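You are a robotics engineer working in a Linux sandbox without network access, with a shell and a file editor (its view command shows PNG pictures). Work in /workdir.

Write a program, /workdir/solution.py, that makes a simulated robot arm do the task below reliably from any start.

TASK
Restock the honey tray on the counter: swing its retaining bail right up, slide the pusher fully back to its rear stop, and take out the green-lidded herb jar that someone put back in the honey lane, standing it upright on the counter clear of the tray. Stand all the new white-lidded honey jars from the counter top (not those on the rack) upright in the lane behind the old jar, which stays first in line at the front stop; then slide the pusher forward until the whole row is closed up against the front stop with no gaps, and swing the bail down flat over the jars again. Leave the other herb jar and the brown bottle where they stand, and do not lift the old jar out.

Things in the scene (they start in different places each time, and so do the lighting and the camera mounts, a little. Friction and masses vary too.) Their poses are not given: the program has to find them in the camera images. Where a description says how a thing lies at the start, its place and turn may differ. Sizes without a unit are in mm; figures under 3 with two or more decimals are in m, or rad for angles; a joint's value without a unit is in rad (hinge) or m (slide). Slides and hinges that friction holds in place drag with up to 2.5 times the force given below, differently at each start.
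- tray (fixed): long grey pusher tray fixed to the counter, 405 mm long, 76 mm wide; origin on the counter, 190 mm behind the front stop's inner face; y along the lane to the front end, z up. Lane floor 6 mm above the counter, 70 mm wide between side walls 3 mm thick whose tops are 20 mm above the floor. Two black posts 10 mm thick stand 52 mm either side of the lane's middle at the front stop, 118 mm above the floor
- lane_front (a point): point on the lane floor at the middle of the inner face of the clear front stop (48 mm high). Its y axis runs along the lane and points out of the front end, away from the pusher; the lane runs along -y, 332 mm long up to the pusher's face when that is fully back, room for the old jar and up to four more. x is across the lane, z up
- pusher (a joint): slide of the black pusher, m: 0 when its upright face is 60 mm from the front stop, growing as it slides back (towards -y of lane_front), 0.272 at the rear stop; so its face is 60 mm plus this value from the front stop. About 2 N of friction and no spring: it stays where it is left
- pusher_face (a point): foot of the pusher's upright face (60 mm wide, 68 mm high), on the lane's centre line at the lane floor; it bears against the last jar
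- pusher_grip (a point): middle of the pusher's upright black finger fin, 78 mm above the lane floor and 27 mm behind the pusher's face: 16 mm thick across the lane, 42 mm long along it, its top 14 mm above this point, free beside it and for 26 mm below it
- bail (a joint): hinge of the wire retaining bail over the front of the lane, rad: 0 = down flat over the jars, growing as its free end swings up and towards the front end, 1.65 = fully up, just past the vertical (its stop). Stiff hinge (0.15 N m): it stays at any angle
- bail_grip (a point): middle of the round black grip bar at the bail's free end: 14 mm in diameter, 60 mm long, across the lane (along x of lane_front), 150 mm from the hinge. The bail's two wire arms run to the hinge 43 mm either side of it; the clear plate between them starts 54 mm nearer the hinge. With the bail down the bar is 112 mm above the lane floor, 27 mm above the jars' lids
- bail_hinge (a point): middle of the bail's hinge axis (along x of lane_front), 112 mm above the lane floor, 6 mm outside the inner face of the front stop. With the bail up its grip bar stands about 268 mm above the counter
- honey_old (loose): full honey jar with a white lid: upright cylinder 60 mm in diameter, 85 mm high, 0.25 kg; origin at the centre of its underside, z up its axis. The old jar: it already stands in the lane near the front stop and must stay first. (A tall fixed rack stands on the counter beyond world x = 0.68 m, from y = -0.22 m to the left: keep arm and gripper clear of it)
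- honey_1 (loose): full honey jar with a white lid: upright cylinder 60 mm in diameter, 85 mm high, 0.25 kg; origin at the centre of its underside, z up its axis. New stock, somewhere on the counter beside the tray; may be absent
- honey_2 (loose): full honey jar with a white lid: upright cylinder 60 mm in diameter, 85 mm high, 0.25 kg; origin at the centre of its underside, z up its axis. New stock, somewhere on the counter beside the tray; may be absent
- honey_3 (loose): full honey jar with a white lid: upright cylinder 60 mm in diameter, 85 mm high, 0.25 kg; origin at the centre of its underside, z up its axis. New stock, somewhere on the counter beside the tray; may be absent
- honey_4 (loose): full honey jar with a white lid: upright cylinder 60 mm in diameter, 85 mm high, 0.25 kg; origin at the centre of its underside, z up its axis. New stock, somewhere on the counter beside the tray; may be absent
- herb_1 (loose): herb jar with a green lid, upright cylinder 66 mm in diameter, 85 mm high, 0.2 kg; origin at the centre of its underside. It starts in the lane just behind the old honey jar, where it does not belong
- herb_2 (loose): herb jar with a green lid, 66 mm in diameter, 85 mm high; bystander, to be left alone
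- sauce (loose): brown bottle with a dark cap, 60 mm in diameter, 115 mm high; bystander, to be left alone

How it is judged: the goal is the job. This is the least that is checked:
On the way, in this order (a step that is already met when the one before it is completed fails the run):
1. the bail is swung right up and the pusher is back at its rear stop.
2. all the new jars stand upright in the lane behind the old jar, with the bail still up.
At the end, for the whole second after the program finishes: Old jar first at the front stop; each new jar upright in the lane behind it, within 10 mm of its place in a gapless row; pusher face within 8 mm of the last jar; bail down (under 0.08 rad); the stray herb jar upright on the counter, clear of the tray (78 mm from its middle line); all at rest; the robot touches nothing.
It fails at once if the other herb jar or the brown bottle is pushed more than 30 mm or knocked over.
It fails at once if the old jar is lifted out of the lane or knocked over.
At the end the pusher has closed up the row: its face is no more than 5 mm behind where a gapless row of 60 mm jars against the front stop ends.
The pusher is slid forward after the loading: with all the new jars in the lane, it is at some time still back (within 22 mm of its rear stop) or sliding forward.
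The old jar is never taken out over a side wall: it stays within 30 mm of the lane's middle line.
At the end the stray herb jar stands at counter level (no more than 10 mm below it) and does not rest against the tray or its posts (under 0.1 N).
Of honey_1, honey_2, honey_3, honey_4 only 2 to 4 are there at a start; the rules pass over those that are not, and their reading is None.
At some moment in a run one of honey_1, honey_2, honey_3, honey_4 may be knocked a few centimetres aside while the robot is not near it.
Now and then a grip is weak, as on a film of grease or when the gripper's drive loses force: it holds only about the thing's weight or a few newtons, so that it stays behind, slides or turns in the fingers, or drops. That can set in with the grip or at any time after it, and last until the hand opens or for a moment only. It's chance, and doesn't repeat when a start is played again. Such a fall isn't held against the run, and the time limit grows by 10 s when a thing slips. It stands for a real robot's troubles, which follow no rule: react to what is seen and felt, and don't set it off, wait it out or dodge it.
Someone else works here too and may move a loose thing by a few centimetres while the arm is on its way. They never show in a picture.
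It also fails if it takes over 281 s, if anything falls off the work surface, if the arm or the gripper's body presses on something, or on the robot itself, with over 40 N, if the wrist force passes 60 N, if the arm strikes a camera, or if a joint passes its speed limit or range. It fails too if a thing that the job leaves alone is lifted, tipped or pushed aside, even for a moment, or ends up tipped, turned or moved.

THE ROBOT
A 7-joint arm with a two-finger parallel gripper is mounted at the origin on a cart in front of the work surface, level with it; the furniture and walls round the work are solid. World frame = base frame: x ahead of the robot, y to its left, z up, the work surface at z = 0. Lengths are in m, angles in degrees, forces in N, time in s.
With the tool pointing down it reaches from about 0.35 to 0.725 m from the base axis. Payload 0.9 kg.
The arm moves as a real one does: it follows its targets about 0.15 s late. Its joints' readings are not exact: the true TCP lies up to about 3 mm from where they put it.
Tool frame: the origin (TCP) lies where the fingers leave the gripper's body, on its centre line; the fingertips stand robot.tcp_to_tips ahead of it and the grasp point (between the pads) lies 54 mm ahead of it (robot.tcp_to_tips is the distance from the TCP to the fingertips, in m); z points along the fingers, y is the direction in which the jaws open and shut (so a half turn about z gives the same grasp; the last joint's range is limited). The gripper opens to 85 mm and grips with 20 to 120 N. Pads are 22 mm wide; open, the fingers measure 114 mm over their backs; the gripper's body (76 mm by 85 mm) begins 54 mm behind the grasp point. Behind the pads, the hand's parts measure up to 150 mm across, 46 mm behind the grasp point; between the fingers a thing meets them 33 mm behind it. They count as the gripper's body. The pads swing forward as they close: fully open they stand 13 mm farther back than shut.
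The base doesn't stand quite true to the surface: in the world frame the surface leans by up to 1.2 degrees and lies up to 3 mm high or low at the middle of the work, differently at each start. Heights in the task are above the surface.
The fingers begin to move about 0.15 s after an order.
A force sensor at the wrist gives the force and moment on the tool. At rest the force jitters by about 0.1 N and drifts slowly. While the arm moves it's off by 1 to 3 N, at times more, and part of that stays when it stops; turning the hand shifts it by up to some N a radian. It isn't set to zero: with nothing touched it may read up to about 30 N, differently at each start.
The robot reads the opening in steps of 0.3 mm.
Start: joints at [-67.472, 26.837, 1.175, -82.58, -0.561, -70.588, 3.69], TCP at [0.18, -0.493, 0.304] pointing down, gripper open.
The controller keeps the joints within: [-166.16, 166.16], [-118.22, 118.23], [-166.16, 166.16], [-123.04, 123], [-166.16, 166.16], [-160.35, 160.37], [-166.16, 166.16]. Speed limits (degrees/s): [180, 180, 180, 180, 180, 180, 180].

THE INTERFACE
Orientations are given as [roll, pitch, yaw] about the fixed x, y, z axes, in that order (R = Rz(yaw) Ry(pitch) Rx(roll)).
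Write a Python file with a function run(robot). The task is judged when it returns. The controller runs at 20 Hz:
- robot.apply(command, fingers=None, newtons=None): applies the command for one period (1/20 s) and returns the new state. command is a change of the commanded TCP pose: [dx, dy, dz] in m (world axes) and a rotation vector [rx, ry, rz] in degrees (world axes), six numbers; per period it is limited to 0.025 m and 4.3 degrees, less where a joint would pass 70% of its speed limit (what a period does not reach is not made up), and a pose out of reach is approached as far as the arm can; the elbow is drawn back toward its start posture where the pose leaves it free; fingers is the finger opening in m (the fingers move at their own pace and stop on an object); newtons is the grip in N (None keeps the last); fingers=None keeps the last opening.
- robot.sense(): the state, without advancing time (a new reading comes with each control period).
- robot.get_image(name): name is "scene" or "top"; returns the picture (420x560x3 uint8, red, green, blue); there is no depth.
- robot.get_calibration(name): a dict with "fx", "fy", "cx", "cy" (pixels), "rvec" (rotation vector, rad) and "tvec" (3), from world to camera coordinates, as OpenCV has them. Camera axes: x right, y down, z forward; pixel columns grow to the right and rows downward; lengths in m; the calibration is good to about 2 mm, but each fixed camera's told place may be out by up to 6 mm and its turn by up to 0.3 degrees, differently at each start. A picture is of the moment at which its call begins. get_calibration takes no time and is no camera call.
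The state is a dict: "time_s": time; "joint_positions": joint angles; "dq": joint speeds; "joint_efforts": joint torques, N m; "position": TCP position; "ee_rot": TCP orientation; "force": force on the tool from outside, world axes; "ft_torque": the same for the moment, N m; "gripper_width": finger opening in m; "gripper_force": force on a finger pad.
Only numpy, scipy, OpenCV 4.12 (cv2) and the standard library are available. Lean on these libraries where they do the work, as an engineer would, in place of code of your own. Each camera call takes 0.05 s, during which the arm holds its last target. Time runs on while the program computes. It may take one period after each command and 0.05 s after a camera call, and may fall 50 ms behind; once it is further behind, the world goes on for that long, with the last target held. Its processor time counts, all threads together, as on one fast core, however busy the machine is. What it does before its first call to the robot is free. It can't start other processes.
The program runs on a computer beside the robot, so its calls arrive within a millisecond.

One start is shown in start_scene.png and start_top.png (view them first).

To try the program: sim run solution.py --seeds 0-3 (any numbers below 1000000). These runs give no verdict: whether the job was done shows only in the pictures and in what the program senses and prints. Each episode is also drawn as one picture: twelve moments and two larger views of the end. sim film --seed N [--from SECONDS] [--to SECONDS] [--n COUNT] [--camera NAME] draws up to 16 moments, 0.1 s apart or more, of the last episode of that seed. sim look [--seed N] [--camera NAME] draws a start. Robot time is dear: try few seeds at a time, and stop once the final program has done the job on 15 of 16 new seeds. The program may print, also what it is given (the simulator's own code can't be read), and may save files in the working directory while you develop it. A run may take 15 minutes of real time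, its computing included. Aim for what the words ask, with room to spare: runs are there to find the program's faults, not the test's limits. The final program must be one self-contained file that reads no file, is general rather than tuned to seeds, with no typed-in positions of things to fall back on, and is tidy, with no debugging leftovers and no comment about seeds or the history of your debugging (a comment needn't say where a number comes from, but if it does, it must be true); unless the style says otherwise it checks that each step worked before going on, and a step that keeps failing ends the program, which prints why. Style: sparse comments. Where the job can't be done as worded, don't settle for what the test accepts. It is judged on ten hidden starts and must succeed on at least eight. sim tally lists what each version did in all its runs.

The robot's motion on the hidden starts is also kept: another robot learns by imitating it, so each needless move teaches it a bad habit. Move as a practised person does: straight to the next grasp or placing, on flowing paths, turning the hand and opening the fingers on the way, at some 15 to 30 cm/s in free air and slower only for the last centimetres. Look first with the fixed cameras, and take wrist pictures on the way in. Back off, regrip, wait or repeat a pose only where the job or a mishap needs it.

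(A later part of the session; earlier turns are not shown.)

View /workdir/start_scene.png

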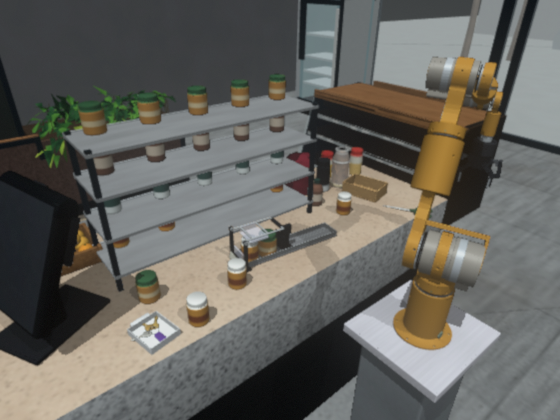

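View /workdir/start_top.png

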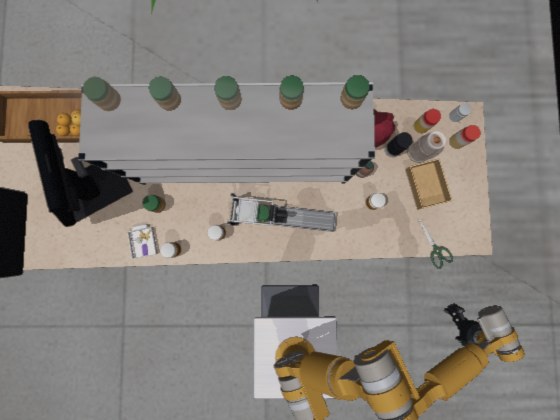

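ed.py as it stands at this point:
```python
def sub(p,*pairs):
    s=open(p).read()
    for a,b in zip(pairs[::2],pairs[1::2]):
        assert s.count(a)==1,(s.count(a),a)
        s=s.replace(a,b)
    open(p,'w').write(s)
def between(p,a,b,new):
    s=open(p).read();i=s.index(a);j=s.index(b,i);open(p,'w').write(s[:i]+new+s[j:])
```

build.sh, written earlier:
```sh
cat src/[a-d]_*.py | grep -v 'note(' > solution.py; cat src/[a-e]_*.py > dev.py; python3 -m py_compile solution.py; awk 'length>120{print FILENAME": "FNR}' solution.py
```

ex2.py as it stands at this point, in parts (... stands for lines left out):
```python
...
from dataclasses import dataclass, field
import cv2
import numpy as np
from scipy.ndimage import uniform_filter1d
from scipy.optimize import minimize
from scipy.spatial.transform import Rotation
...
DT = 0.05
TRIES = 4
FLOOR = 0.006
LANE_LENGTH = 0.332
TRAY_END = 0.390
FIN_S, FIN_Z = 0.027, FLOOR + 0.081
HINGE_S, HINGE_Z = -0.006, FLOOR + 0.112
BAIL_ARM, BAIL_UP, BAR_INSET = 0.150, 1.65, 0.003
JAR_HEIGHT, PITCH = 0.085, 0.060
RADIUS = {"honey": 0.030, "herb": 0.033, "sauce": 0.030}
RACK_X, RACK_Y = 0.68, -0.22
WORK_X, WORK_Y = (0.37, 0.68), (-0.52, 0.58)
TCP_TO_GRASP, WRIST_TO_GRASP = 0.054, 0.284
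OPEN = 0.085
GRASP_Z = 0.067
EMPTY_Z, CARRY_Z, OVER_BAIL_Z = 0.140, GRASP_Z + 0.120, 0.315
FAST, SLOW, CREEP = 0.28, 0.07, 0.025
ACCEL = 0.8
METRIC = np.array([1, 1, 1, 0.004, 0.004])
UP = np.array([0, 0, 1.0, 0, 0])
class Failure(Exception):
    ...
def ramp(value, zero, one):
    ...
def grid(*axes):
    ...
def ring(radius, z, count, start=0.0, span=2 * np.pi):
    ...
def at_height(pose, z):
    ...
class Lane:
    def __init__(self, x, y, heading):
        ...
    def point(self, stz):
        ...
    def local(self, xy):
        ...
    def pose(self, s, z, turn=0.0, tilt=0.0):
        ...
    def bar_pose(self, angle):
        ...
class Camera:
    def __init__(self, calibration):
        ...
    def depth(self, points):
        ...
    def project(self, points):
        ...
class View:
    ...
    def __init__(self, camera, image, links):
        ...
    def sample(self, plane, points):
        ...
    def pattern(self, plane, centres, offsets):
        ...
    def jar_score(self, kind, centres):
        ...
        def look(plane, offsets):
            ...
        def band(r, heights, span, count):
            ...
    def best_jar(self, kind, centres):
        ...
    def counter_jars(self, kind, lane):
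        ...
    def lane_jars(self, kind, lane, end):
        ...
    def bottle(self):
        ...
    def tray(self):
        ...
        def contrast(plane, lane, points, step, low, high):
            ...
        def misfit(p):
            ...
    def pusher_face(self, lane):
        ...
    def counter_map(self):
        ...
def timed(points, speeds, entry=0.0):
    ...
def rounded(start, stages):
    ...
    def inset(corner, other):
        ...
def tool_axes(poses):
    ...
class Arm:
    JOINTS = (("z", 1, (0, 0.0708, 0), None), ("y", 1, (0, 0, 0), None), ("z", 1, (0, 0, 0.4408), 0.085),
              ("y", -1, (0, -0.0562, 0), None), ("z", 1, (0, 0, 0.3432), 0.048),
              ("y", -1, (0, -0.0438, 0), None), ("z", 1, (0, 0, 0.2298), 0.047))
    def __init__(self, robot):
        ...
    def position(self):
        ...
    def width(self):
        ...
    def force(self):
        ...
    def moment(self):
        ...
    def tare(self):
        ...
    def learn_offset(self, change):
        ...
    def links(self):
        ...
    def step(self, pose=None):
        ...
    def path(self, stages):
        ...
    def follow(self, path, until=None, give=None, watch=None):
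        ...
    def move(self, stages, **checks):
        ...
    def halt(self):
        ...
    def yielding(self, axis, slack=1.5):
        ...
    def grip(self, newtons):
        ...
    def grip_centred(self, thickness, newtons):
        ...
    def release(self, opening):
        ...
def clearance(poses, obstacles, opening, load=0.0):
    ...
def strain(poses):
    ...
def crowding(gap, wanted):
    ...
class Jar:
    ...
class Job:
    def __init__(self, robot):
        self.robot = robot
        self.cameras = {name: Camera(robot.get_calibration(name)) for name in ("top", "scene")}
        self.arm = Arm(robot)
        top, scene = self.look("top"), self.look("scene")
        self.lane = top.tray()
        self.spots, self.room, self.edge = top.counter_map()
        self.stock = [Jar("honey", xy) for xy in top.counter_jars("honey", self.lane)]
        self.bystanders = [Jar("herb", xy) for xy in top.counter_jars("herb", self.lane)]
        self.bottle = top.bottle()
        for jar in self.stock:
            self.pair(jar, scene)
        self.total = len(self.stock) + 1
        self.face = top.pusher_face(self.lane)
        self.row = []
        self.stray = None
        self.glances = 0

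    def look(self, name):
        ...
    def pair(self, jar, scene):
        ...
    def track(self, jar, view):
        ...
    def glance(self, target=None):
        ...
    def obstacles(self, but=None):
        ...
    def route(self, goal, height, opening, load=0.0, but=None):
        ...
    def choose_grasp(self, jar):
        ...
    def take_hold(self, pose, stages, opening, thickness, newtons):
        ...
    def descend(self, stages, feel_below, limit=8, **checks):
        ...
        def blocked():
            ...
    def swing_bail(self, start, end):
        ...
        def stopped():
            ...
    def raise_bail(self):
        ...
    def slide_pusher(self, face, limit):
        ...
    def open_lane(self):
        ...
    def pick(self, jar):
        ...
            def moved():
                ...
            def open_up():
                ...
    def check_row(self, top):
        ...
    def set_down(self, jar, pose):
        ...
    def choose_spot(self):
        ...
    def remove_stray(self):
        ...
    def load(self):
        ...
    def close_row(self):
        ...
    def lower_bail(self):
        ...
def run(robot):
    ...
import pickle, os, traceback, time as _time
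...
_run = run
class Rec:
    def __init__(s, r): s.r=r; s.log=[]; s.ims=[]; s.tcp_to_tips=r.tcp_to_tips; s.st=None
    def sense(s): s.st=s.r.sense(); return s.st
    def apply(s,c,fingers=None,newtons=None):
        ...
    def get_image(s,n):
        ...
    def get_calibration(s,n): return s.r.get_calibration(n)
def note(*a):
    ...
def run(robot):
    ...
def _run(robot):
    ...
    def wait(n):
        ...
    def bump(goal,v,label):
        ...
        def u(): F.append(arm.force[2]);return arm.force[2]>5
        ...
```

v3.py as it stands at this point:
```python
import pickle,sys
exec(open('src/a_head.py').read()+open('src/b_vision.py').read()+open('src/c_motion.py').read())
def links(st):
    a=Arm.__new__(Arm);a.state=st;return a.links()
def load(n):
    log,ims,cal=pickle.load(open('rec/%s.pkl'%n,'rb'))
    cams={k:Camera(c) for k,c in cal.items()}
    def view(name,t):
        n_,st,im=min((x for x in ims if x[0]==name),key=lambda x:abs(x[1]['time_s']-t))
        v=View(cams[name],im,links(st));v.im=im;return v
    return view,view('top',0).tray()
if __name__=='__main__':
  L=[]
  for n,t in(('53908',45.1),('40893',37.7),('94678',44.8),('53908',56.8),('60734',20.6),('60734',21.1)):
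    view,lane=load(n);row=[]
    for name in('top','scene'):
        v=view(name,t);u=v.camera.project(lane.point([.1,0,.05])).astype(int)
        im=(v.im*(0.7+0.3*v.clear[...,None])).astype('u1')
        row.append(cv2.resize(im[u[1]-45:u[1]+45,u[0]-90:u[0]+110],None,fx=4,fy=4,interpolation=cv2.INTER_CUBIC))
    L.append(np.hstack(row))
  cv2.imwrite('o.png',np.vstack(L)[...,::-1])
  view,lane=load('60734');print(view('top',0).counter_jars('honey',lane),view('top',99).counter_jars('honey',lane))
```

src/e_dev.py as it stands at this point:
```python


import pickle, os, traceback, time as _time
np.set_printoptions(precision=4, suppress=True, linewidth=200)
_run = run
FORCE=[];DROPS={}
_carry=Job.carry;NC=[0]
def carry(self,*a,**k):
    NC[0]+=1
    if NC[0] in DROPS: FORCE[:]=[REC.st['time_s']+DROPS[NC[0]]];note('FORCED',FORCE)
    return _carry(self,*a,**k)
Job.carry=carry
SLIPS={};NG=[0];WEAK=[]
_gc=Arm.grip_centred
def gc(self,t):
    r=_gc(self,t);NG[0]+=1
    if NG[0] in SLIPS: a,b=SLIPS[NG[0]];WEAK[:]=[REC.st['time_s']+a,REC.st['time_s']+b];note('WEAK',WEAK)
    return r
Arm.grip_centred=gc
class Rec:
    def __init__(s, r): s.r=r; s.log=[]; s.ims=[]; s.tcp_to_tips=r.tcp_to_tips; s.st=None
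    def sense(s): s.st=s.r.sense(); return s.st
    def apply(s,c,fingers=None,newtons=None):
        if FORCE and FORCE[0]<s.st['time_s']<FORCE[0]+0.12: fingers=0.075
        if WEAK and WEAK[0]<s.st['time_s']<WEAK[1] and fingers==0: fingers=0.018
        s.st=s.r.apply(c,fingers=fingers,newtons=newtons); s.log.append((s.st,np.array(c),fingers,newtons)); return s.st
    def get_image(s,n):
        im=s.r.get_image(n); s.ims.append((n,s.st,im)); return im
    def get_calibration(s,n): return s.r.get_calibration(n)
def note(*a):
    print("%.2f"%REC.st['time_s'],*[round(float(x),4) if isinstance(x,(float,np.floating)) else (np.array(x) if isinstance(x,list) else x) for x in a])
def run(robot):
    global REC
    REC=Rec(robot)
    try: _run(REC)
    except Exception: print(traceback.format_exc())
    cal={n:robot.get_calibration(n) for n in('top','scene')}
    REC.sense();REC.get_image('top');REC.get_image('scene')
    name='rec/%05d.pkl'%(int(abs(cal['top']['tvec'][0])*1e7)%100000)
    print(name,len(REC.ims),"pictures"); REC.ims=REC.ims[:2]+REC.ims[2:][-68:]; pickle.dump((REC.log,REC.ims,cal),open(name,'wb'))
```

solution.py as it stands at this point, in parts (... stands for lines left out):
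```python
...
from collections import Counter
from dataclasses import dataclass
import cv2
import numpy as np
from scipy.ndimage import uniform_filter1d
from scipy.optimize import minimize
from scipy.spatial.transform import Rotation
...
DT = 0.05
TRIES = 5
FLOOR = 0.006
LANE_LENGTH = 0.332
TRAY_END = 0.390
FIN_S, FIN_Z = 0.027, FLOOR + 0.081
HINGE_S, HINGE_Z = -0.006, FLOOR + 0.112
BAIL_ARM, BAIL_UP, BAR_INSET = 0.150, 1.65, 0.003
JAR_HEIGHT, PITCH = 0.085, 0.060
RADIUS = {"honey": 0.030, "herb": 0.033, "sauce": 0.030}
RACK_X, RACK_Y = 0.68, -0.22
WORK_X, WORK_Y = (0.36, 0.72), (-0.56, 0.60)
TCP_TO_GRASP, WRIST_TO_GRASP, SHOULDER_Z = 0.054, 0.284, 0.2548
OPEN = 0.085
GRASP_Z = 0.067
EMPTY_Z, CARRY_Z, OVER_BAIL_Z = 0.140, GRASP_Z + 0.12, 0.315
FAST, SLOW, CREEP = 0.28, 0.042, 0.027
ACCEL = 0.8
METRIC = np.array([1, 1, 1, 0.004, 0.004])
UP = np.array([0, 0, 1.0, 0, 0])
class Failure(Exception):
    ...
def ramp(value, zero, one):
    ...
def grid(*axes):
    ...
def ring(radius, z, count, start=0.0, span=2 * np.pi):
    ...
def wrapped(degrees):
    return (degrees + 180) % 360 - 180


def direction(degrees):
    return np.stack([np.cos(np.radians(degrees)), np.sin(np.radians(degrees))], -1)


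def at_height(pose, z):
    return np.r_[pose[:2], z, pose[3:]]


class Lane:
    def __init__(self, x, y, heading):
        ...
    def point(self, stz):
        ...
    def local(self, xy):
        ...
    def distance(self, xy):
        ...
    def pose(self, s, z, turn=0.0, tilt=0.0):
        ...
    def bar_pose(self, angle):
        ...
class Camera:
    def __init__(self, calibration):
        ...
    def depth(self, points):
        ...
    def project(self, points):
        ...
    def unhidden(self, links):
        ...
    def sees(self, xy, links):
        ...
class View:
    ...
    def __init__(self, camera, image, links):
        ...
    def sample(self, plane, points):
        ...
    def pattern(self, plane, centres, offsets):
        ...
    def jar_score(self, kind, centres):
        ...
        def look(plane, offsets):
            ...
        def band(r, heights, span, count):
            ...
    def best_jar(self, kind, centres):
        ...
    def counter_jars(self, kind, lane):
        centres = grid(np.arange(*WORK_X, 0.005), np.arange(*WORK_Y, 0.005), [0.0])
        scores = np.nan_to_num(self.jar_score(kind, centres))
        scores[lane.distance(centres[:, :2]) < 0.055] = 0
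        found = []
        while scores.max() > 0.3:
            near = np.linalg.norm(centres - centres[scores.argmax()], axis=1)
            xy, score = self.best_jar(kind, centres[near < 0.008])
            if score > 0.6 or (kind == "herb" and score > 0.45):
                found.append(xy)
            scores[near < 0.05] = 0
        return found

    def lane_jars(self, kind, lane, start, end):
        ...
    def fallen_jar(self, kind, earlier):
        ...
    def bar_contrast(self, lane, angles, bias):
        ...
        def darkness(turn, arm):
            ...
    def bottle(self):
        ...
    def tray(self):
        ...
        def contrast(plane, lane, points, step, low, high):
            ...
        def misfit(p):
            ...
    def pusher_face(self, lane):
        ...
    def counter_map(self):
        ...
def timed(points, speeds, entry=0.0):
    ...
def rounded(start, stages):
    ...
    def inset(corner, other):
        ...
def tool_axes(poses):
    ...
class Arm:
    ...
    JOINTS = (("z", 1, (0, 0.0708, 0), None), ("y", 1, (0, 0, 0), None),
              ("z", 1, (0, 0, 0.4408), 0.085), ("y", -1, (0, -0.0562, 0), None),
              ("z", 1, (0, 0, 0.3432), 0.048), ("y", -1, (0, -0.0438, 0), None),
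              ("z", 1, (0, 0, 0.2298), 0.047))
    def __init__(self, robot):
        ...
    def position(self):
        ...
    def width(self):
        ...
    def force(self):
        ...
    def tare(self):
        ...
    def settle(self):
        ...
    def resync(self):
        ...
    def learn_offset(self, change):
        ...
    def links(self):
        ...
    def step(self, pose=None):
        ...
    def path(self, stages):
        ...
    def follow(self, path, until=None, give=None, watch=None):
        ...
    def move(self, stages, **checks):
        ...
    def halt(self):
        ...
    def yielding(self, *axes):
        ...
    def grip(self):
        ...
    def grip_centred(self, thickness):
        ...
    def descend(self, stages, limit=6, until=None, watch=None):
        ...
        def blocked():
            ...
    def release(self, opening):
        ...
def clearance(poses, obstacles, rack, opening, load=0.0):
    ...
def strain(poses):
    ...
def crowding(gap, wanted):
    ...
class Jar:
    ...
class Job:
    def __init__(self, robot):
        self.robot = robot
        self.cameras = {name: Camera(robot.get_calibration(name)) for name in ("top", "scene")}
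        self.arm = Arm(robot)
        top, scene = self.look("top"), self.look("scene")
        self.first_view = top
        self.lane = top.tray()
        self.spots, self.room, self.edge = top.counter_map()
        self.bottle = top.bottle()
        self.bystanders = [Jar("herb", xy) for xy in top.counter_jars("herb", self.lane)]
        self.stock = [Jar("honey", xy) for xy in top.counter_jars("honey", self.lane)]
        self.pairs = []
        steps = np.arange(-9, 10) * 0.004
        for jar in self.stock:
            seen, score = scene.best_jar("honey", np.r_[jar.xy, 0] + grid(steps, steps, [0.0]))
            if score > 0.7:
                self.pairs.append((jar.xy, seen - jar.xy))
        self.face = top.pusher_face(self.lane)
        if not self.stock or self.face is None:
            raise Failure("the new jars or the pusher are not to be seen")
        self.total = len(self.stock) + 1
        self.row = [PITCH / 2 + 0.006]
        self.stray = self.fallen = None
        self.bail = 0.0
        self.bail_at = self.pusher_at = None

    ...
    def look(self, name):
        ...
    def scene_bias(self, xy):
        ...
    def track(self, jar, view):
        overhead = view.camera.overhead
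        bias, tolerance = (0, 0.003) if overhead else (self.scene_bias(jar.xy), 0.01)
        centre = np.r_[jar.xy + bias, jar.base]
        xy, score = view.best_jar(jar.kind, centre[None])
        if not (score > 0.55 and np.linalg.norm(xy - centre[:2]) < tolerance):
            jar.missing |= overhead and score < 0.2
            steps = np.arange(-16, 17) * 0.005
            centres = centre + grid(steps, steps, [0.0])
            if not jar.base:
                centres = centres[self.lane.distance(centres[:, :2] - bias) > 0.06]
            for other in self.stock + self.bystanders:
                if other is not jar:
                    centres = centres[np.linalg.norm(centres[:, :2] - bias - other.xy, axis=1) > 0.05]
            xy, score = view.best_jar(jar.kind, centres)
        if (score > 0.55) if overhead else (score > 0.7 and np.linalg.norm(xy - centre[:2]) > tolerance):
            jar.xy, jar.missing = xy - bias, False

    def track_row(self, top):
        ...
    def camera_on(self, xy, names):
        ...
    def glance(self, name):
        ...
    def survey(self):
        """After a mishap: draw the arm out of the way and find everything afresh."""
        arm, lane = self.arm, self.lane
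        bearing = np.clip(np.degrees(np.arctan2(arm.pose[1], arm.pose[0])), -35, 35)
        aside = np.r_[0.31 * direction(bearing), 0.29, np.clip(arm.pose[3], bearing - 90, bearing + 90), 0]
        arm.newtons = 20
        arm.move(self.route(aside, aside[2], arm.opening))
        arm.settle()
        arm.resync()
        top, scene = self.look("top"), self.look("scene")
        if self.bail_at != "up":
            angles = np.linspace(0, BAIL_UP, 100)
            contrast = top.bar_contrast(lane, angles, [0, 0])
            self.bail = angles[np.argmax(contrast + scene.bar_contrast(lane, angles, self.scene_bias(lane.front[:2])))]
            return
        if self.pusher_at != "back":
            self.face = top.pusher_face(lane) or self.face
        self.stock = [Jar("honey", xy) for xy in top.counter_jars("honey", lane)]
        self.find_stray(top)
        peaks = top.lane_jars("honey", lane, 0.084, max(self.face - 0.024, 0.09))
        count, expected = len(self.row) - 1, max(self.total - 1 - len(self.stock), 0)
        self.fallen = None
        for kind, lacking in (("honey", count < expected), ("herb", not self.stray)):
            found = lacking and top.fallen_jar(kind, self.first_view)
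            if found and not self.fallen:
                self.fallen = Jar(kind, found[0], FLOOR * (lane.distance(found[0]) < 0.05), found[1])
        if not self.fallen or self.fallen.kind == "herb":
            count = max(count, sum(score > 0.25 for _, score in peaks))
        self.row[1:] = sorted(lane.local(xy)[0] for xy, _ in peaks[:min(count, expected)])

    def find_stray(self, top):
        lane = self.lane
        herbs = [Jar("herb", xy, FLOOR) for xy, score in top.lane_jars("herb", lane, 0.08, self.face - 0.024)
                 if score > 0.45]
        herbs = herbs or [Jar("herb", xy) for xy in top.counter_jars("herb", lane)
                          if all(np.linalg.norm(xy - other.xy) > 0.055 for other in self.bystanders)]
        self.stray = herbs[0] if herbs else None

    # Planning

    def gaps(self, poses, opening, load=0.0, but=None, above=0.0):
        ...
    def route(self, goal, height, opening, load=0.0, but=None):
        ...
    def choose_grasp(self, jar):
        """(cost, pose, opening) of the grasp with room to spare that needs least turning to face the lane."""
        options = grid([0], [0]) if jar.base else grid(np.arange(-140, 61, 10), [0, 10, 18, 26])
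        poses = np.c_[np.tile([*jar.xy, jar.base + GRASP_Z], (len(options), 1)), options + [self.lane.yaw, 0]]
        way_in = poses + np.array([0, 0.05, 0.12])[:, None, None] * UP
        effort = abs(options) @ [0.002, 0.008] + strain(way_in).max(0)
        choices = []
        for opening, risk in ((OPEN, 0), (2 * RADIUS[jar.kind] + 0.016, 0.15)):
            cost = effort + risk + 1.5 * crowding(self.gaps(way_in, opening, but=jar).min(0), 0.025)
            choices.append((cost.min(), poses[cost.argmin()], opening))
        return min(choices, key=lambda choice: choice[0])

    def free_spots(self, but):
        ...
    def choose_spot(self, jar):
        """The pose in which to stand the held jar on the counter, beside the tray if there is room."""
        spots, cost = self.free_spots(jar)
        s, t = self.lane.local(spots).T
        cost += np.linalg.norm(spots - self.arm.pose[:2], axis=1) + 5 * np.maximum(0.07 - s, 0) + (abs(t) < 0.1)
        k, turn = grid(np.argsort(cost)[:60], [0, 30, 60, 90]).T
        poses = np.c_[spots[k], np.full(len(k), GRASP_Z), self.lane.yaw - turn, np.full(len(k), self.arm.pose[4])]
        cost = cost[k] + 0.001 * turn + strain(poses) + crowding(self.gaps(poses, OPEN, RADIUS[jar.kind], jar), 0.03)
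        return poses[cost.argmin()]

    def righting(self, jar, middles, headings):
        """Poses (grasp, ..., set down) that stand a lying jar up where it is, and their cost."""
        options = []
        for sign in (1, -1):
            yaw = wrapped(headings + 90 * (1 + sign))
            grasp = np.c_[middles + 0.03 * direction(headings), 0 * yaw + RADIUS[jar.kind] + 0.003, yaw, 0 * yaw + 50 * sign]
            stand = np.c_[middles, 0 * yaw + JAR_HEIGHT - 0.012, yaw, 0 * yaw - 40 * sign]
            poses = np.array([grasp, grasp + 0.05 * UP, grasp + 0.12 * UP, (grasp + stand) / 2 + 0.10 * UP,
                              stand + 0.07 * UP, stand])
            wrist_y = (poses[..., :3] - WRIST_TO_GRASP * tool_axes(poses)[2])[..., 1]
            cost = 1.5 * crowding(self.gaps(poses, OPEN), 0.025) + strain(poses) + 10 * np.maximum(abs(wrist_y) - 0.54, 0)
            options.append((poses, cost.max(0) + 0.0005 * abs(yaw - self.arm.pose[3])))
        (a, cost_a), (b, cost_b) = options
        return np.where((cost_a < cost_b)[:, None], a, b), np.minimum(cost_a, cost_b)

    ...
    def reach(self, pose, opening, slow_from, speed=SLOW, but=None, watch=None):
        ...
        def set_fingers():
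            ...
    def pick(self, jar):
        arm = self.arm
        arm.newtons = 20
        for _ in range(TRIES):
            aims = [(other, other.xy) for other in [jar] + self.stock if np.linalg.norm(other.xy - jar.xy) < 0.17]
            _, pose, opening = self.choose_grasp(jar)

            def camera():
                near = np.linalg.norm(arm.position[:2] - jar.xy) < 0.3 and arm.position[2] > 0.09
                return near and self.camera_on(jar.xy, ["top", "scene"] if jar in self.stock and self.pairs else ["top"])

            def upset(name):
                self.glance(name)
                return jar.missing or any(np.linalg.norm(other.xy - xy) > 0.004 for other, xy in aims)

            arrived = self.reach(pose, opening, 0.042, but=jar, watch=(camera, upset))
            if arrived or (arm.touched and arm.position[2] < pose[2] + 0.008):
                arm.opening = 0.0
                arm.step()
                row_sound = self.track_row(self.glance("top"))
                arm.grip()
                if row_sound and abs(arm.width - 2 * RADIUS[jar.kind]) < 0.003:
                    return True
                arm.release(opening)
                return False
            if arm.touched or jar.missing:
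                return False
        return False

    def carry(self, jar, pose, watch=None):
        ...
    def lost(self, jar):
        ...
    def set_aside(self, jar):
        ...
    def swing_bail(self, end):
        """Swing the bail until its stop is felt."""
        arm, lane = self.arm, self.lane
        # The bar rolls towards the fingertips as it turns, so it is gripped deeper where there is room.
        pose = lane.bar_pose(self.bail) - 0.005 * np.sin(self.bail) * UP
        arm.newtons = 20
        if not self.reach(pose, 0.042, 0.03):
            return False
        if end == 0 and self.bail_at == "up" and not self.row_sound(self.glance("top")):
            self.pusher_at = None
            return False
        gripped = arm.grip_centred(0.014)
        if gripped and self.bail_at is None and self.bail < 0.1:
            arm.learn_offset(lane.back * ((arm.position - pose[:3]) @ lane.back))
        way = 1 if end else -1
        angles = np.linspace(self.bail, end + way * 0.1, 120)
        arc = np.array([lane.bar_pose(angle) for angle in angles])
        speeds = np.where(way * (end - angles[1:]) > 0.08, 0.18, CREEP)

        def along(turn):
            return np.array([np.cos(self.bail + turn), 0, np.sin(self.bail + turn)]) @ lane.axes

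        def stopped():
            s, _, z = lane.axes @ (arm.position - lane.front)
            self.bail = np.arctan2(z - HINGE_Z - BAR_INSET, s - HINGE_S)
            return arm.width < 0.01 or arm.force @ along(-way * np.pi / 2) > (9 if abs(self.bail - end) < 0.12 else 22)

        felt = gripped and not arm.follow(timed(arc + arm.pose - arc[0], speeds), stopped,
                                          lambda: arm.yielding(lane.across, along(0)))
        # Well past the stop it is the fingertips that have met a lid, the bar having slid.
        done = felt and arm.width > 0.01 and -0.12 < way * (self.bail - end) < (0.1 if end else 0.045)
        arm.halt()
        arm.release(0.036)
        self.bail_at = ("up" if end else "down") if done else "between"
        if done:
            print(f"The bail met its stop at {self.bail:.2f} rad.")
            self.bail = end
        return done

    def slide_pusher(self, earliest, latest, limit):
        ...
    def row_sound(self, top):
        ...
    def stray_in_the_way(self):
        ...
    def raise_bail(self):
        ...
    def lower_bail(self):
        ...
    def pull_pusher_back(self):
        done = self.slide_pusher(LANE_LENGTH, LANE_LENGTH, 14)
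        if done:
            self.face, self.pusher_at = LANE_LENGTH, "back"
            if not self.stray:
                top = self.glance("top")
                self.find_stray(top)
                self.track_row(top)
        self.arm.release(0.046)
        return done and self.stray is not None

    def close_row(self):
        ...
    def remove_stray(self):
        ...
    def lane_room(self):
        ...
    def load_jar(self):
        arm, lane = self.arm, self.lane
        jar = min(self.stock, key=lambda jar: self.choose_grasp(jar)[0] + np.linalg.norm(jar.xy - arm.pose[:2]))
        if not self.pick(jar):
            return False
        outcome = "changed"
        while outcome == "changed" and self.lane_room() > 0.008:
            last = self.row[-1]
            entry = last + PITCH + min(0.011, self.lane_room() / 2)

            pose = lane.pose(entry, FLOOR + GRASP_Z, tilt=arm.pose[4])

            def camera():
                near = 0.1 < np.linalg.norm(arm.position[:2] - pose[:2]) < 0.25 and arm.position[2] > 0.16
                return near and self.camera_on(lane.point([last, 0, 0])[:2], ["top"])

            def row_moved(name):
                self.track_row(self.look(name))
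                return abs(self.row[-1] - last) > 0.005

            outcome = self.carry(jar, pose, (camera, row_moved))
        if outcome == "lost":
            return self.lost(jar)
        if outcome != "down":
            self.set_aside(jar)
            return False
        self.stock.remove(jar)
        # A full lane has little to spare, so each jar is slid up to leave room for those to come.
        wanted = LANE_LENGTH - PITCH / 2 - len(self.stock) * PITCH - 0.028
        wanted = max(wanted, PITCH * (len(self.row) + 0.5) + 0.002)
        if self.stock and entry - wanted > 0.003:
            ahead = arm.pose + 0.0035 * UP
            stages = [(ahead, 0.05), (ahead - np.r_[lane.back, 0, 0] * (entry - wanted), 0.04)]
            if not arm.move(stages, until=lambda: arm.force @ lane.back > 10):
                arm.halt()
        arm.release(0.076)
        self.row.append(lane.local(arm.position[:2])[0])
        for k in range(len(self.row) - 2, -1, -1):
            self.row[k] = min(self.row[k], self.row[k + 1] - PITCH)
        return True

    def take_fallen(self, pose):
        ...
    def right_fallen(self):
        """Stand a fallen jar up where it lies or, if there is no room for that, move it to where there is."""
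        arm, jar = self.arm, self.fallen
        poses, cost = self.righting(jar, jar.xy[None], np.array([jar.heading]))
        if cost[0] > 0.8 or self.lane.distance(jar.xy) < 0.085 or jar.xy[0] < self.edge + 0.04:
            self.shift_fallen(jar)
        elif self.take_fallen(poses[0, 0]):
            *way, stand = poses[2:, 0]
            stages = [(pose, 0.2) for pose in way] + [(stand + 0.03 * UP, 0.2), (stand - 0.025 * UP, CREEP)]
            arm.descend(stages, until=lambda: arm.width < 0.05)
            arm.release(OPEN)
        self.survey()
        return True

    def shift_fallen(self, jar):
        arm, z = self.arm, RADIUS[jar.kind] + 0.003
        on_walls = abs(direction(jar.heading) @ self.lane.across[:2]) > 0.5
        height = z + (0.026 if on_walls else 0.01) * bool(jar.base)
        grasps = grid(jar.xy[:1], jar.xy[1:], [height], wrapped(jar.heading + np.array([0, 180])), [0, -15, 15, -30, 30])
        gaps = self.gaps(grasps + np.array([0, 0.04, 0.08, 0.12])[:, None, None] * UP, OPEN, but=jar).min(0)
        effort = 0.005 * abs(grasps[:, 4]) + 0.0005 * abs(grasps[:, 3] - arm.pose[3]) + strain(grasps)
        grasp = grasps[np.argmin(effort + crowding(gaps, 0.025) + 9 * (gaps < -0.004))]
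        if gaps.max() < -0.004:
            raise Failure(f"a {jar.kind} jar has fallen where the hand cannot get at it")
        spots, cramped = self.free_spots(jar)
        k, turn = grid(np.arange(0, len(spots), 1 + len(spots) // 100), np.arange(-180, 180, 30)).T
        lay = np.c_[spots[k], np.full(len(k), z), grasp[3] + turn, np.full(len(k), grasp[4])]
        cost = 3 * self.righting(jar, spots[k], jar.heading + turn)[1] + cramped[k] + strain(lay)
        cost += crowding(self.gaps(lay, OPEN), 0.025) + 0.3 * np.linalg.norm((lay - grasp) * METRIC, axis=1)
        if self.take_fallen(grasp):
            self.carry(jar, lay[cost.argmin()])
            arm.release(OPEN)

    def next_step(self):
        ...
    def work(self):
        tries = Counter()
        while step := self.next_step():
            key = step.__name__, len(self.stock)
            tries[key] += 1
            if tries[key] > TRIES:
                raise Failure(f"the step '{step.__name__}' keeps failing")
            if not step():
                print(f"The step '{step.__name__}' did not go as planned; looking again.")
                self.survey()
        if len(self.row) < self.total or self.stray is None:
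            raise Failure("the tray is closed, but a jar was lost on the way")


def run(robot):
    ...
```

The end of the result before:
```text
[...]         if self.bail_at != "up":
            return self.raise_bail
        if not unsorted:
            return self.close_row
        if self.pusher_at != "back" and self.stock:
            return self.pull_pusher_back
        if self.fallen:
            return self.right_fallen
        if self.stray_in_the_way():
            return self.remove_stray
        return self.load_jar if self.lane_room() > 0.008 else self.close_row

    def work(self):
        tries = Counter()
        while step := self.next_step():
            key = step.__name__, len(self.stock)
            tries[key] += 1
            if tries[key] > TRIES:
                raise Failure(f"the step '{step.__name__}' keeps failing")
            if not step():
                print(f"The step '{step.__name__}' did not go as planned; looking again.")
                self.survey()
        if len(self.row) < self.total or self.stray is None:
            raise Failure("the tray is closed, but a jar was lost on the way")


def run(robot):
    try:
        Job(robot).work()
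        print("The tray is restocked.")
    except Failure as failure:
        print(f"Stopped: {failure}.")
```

```bash
cd /workdir; python3 - <<'E'
from ed import *
p='src/d_job.py'
sub(p,'self.row = [PITCH / 2 + 0.006]','self.row = []',
'''        self.stray = herbs[0] if herbs else None
''','''        self.stray = herbs[0] if herbs else None
        if not self.row and self.stray and self.stray.base:
            self.row = [(lane.local(self.stray.xy)[0] - RADIUS["herb"]) / 2]
            self.track_row(top)
''',
'''        self.find_stray(top)
        peaks''','''        self.find_stray(top)
        if not self.row:
            raise Failure("the stray herb jar is not to be seen in the lane")
        peaks''',
'''            if not self.stray:
                top = self.glance("top")
                self.find_stray(top)
                self.track_row(top)
''','''            if not self.row:
                self.find_stray(self.glance("top"))
''','return done and self.stray is not None','return done and bool(self.row)',
'''    def find_stray(self, top):
''','''    def find_stray(self, top):
        """Find the stray jar and, the first time, the old jar between it and the front stop."""
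''',
'''            grasp = np.c_[middles + 0.03 * direction(headings), 0 * yaw + RADIUS[jar.kind] + 0.003, yaw, 0 * yaw + 50 * sign]
            stand = np.c_[middles, 0 * yaw + JAR_HEIGHT - 0.012, yaw, 0 * yaw - 40 * sign]
''','''            grasp = hand_poses(middles + 0.03 * direction(headings), RADIUS[jar.kind] + 0.003, yaw, 50 * sign)
            stand = hand_poses(middles, JAR_HEIGHT - 0.012, yaw, -40 * sign)
''',
'''0.025) + strain(poses) + 10 * np.maximum(abs(wrist_y) - 0.54, 0)''','''0.025) + strain(poses)
            cost += 10 * np.maximum(abs(wrist_y) - 0.54, 0)''',
'np.c_[np.tile([*jar.xy, jar.base + GRASP_Z], (len(options), 1)), options + [self.lane.yaw, 0]]','hand_poses(jar.xy, jar.base + GRASP_Z, self.lane.yaw + options[:, 0], options[:, 1])',
'np.c_[spots[k], np.full(len(k), GRASP_Z), self.lane.yaw - turn, np.full(len(k), self.arm.pose[4])]','hand_poses(spots[k], GRASP_Z, self.lane.yaw - turn, self.arm.pose[4])',
'np.c_[spots[k], np.full(len(k), z), grasp[3] + turn, np.full(len(k), grasp[4])]','hand_poses(spots[k], z, grasp[3] + turn, grasp[4])',
'grid(jar.xy[:1], jar.xy[1:], [height], wrapped(jar.heading + np.array([0, 180])), [0, -15, 15, -30, 30])','hand_poses(jar.xy, height, *grid(wrapped(jar.heading + np.array([0, 180])), [0, -15, 15, -30, 30]).T)',
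'''["top", "scene"] if jar in self.stock and self.pairs else ["top"])''','names)',
'''        arm.newtons = 20
        for _ in range(TRIES):''','''        arm.newtons = 20
        names = ["top", "scene"] if jar in self.stock and self.pairs else ["top"]
        for _ in range(TRIES):''',
'self.lane_room() / 2)\n\n','self.lane_room() / 2)\n',
'''        if (score > 0.55) if overhead else (score > 0.7 and np.linalg.norm(xy - centre[:2]) > tolerance):''',
'''        # The scene camera is the coarser one: it is believed only about a plain move.
        plain_move = score > 0.7 and np.linalg.norm(xy - centre[:2]) > tolerance
        if plain_move or (overhead and score > 0.55):''',
'''        pose = lane.bar_pose(self.bail) - 0.005''','''        pose = lane.bar_pose(self.bail) - 0.005''',
'''        # Well past the stop it is the fingertips that have met a lid, the bar having slid.''','''        # A stop felt well past the end means that the bar has slid and the fingertips have met a lid.''')
sub('src/a_head.py','def at_height(','''def hand_poses(xy, z, yaw, tilt):
    return np.stack(np.broadcast_arrays(xy[..., 0], xy[..., 1], z, yaw, tilt), -1)


def at_height(''')
sub('src/b_vision.py','''            if score > 0.6 or (kind == "herb" and score > 0.45):''','''            if score > 0.55:''')
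E
sh build.sh; sed -n '1,/the job$/p' solution.py | grep -n "^[A-Z_, ]* =" ; time sim run solution.py --seeds 100-103
```

```text
19:DT = 0.05
20:TRIES = 5
22:FLOOR = 0.006
23:LANE_LENGTH = 0.332
24:TRAY_END = 0.390
25:FIN_S, FIN_Z = 0.027, FLOOR + 0.081
26:HINGE_S, HINGE_Z = -0.006, FLOOR + 0.112
27:BAIL_ARM, BAIL_UP, BAR_INSET = 0.150, 1.65, 0.003
28:JAR_HEIGHT, PITCH = 0.085, 0.060
29:RADIUS = {"honey": 0.030, "herb": 0.033, "sauce": 0.030}
30:RACK_X, RACK_Y = 0.68, -0.22
31:WORK_X, WORK_Y = (0.36, 0.72), (-0.56, 0.60)
33:TCP_TO_GRASP, WRIST_TO_GRASP, SHOULDER_Z = 0.054, 0.284, 0.2548
34:OPEN = 0.085
35:GRASP_Z = 0.067
36:EMPTY_Z, CARRY_Z, OVER_BAIL_Z = 0.140, GRASP_Z + 0.12, 0.315
37:FAST, SLOW, CREEP = 0.28, 0.042, 0.027
38:ACCEL = 0.8
39:METRIC = np.array([1, 1, 1, 0.004, 0.004])
40:UP = np.array([0, 0, 1.0, 0, 0])
411:    JOINTS = (("z", 1, (0, 0.0708, 0), None), ("y", 1, (0, 0, 0), None),
seed 100: ran (100.73 s, 0.23 s of it while the program computed)
  peaks (forces smoothed over 0.04 s; joint_speed as a share of its limit): {'wrist_N': 39.15, 'joint_speed': 0.41}; upsets: ['honey_4 knocked at 8.1 s']
  printed:
    The bail met its stop at 1.65 rad.
    The row closed up 298 mm behind the front stop.
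    The step 'lower_bail' did not go as planned; looking again.
    The row closed up 297 mm behind the front stop.
    The step 'lower_bail' did not go as planned; looking again.
    The row closed up 297 mm behind the front stop.
    The step 'lower_bail' did not go as planned; looking again.
    The row closed up 297 mm behind the front stop.
    The step 'lower_bail' did not go as planned; looking again.
    The row closed up 297 mm behind the front stop.
    The step 'lower_bail' did not go as planned; looking again.
    Stopped: the step 'close_row' keeps failing.
seed 101: ran (65.96 s, 0.41 s of it while the program computed)
  peaks (forces smoothed over 0.04 s; joint_speed as a share of its limit): {'wrist_N': 31.41, 'joint_speed': 0.4}; upsets: ['honey_1 knocked at 30.4 s']
  printed:
    The bail met its stop at 1.66 rad.
    The herb jar slipped out of the fingers.
    The row closed up 298 mm behind the front stop.
    The bail met its stop at -0.02 rad.
    The tray is restocked.
seed 102: ran (48.23 s, 0.38 s of it while the program computed)
  peaks (forces smoothed over 0.04 s; joint_speed as a share of its limit): {'wrist_N': 38.34, 'joint_speed': 0.39}; upsets: ['honey_4 knocked at 10.8 s', 'honey_1 was moved 26 mm at 11.5 s']
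  printed:
    The bail met its stop at 1.64 rad.
    The row closed up 180 mm behind the front stop.
    The bail met its stop at 0.01 rad.
    The tray is restocked.
seed 103: ran (55.86 s, 0.41 s of it while the program computed)
  peaks (forces smoothed over 0.04 s; joint_speed as a share of its limit): {'wrist_N': 28.18, 'joint_speed': 0.38}; upsets: ['honey_1 was moved 18 mm at 1.6 s', 'honey_3 knocked at 23.4 s']
  printed:
    The bail met its stop at 1.64 rad.
    The row closed up 240 mm behind the front stop.
    The bail met its stop at 0.01 rad.
    The tray is restocked.
seed 100 drawn, picture: /workdir/pics/film_44_100.png
seed 101 drawn, picture: /workdir/pics/film_44_101.png
seed 102 drawn, picture: /workdir/pics/film_44_102.png
seed 103 drawn, picture: /workdir/pics/film_44_103.png
4 run

real	6m19.532s
user	0m0.088s
sys	0m0.021s
```

View /workdir/pics/film_44_100.png

```bash
cd /workdir; sed 's/print(name,len/print(name,len/' dev.py | sed "s/                self.survey()/                self.survey()\n                if step.__name__=='lower_bail': return/" > drop.py; sim run drop.py --seeds 100 | tail -14
```

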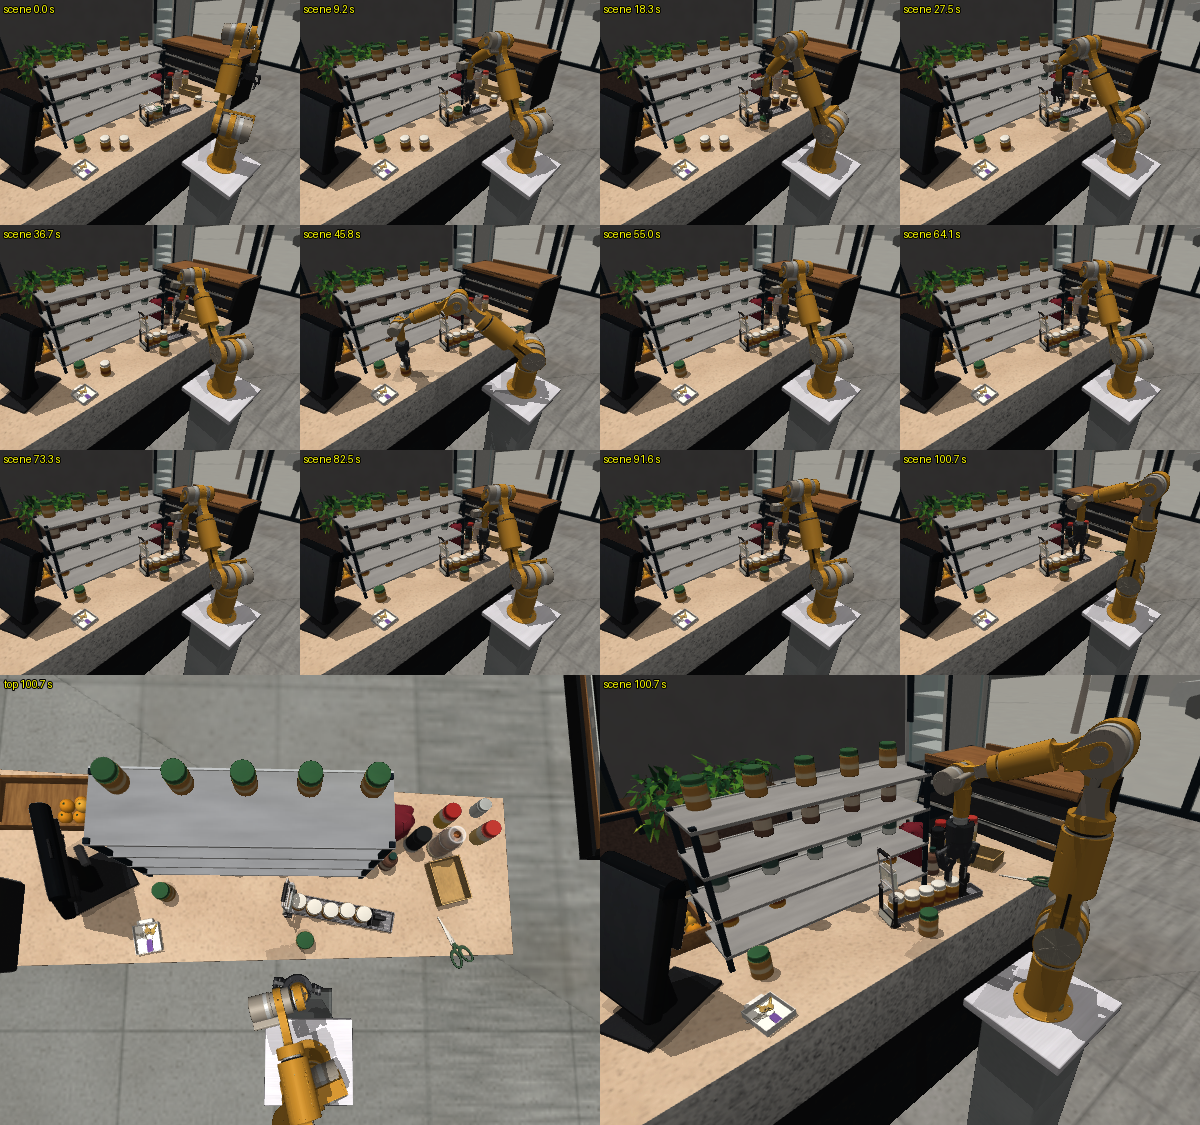

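```text
    50.97 STEP ('close_row', 0)
    50.97 route 0 0.0825 0.0728
    54.67 pusher True 0.2977 [  0.0506 -26.1547  -5.961 ] 0.0155 [0.0019 0.008  0.    ]
    The row closed up 298 mm behind the front stop.
    54.92 STEP ('lower_bail', 0)
    54.92 route 6 0.0263 0.5972
    58.22 sound [0.7993 0.8349 0.8388 0.9207] 0.2974 Jar(kind='herb', xy=array([0.4357, 0.0099]), base=0.0, heading=0.0, missing=np.True_)
    The step 'lower_bail' did not go as planned; looking again.
    58.22 route 3 0.0246 0.3324
    60.07 survey 0.2974 [0.03   0.087  0.1478 0.2069 0.2679] [] Jar(kind='herb', xy=array([0.4356, 0.0097]), base=0.0, heading=0.0, missing=False) None [0.923  0.8215 0.8126 0.7718]
    The tray is restocked.
    rec/35220.pkl 31 pictures
seed 100 drawn, picture: /workdir/pics/film_45_100.png
1 run
```

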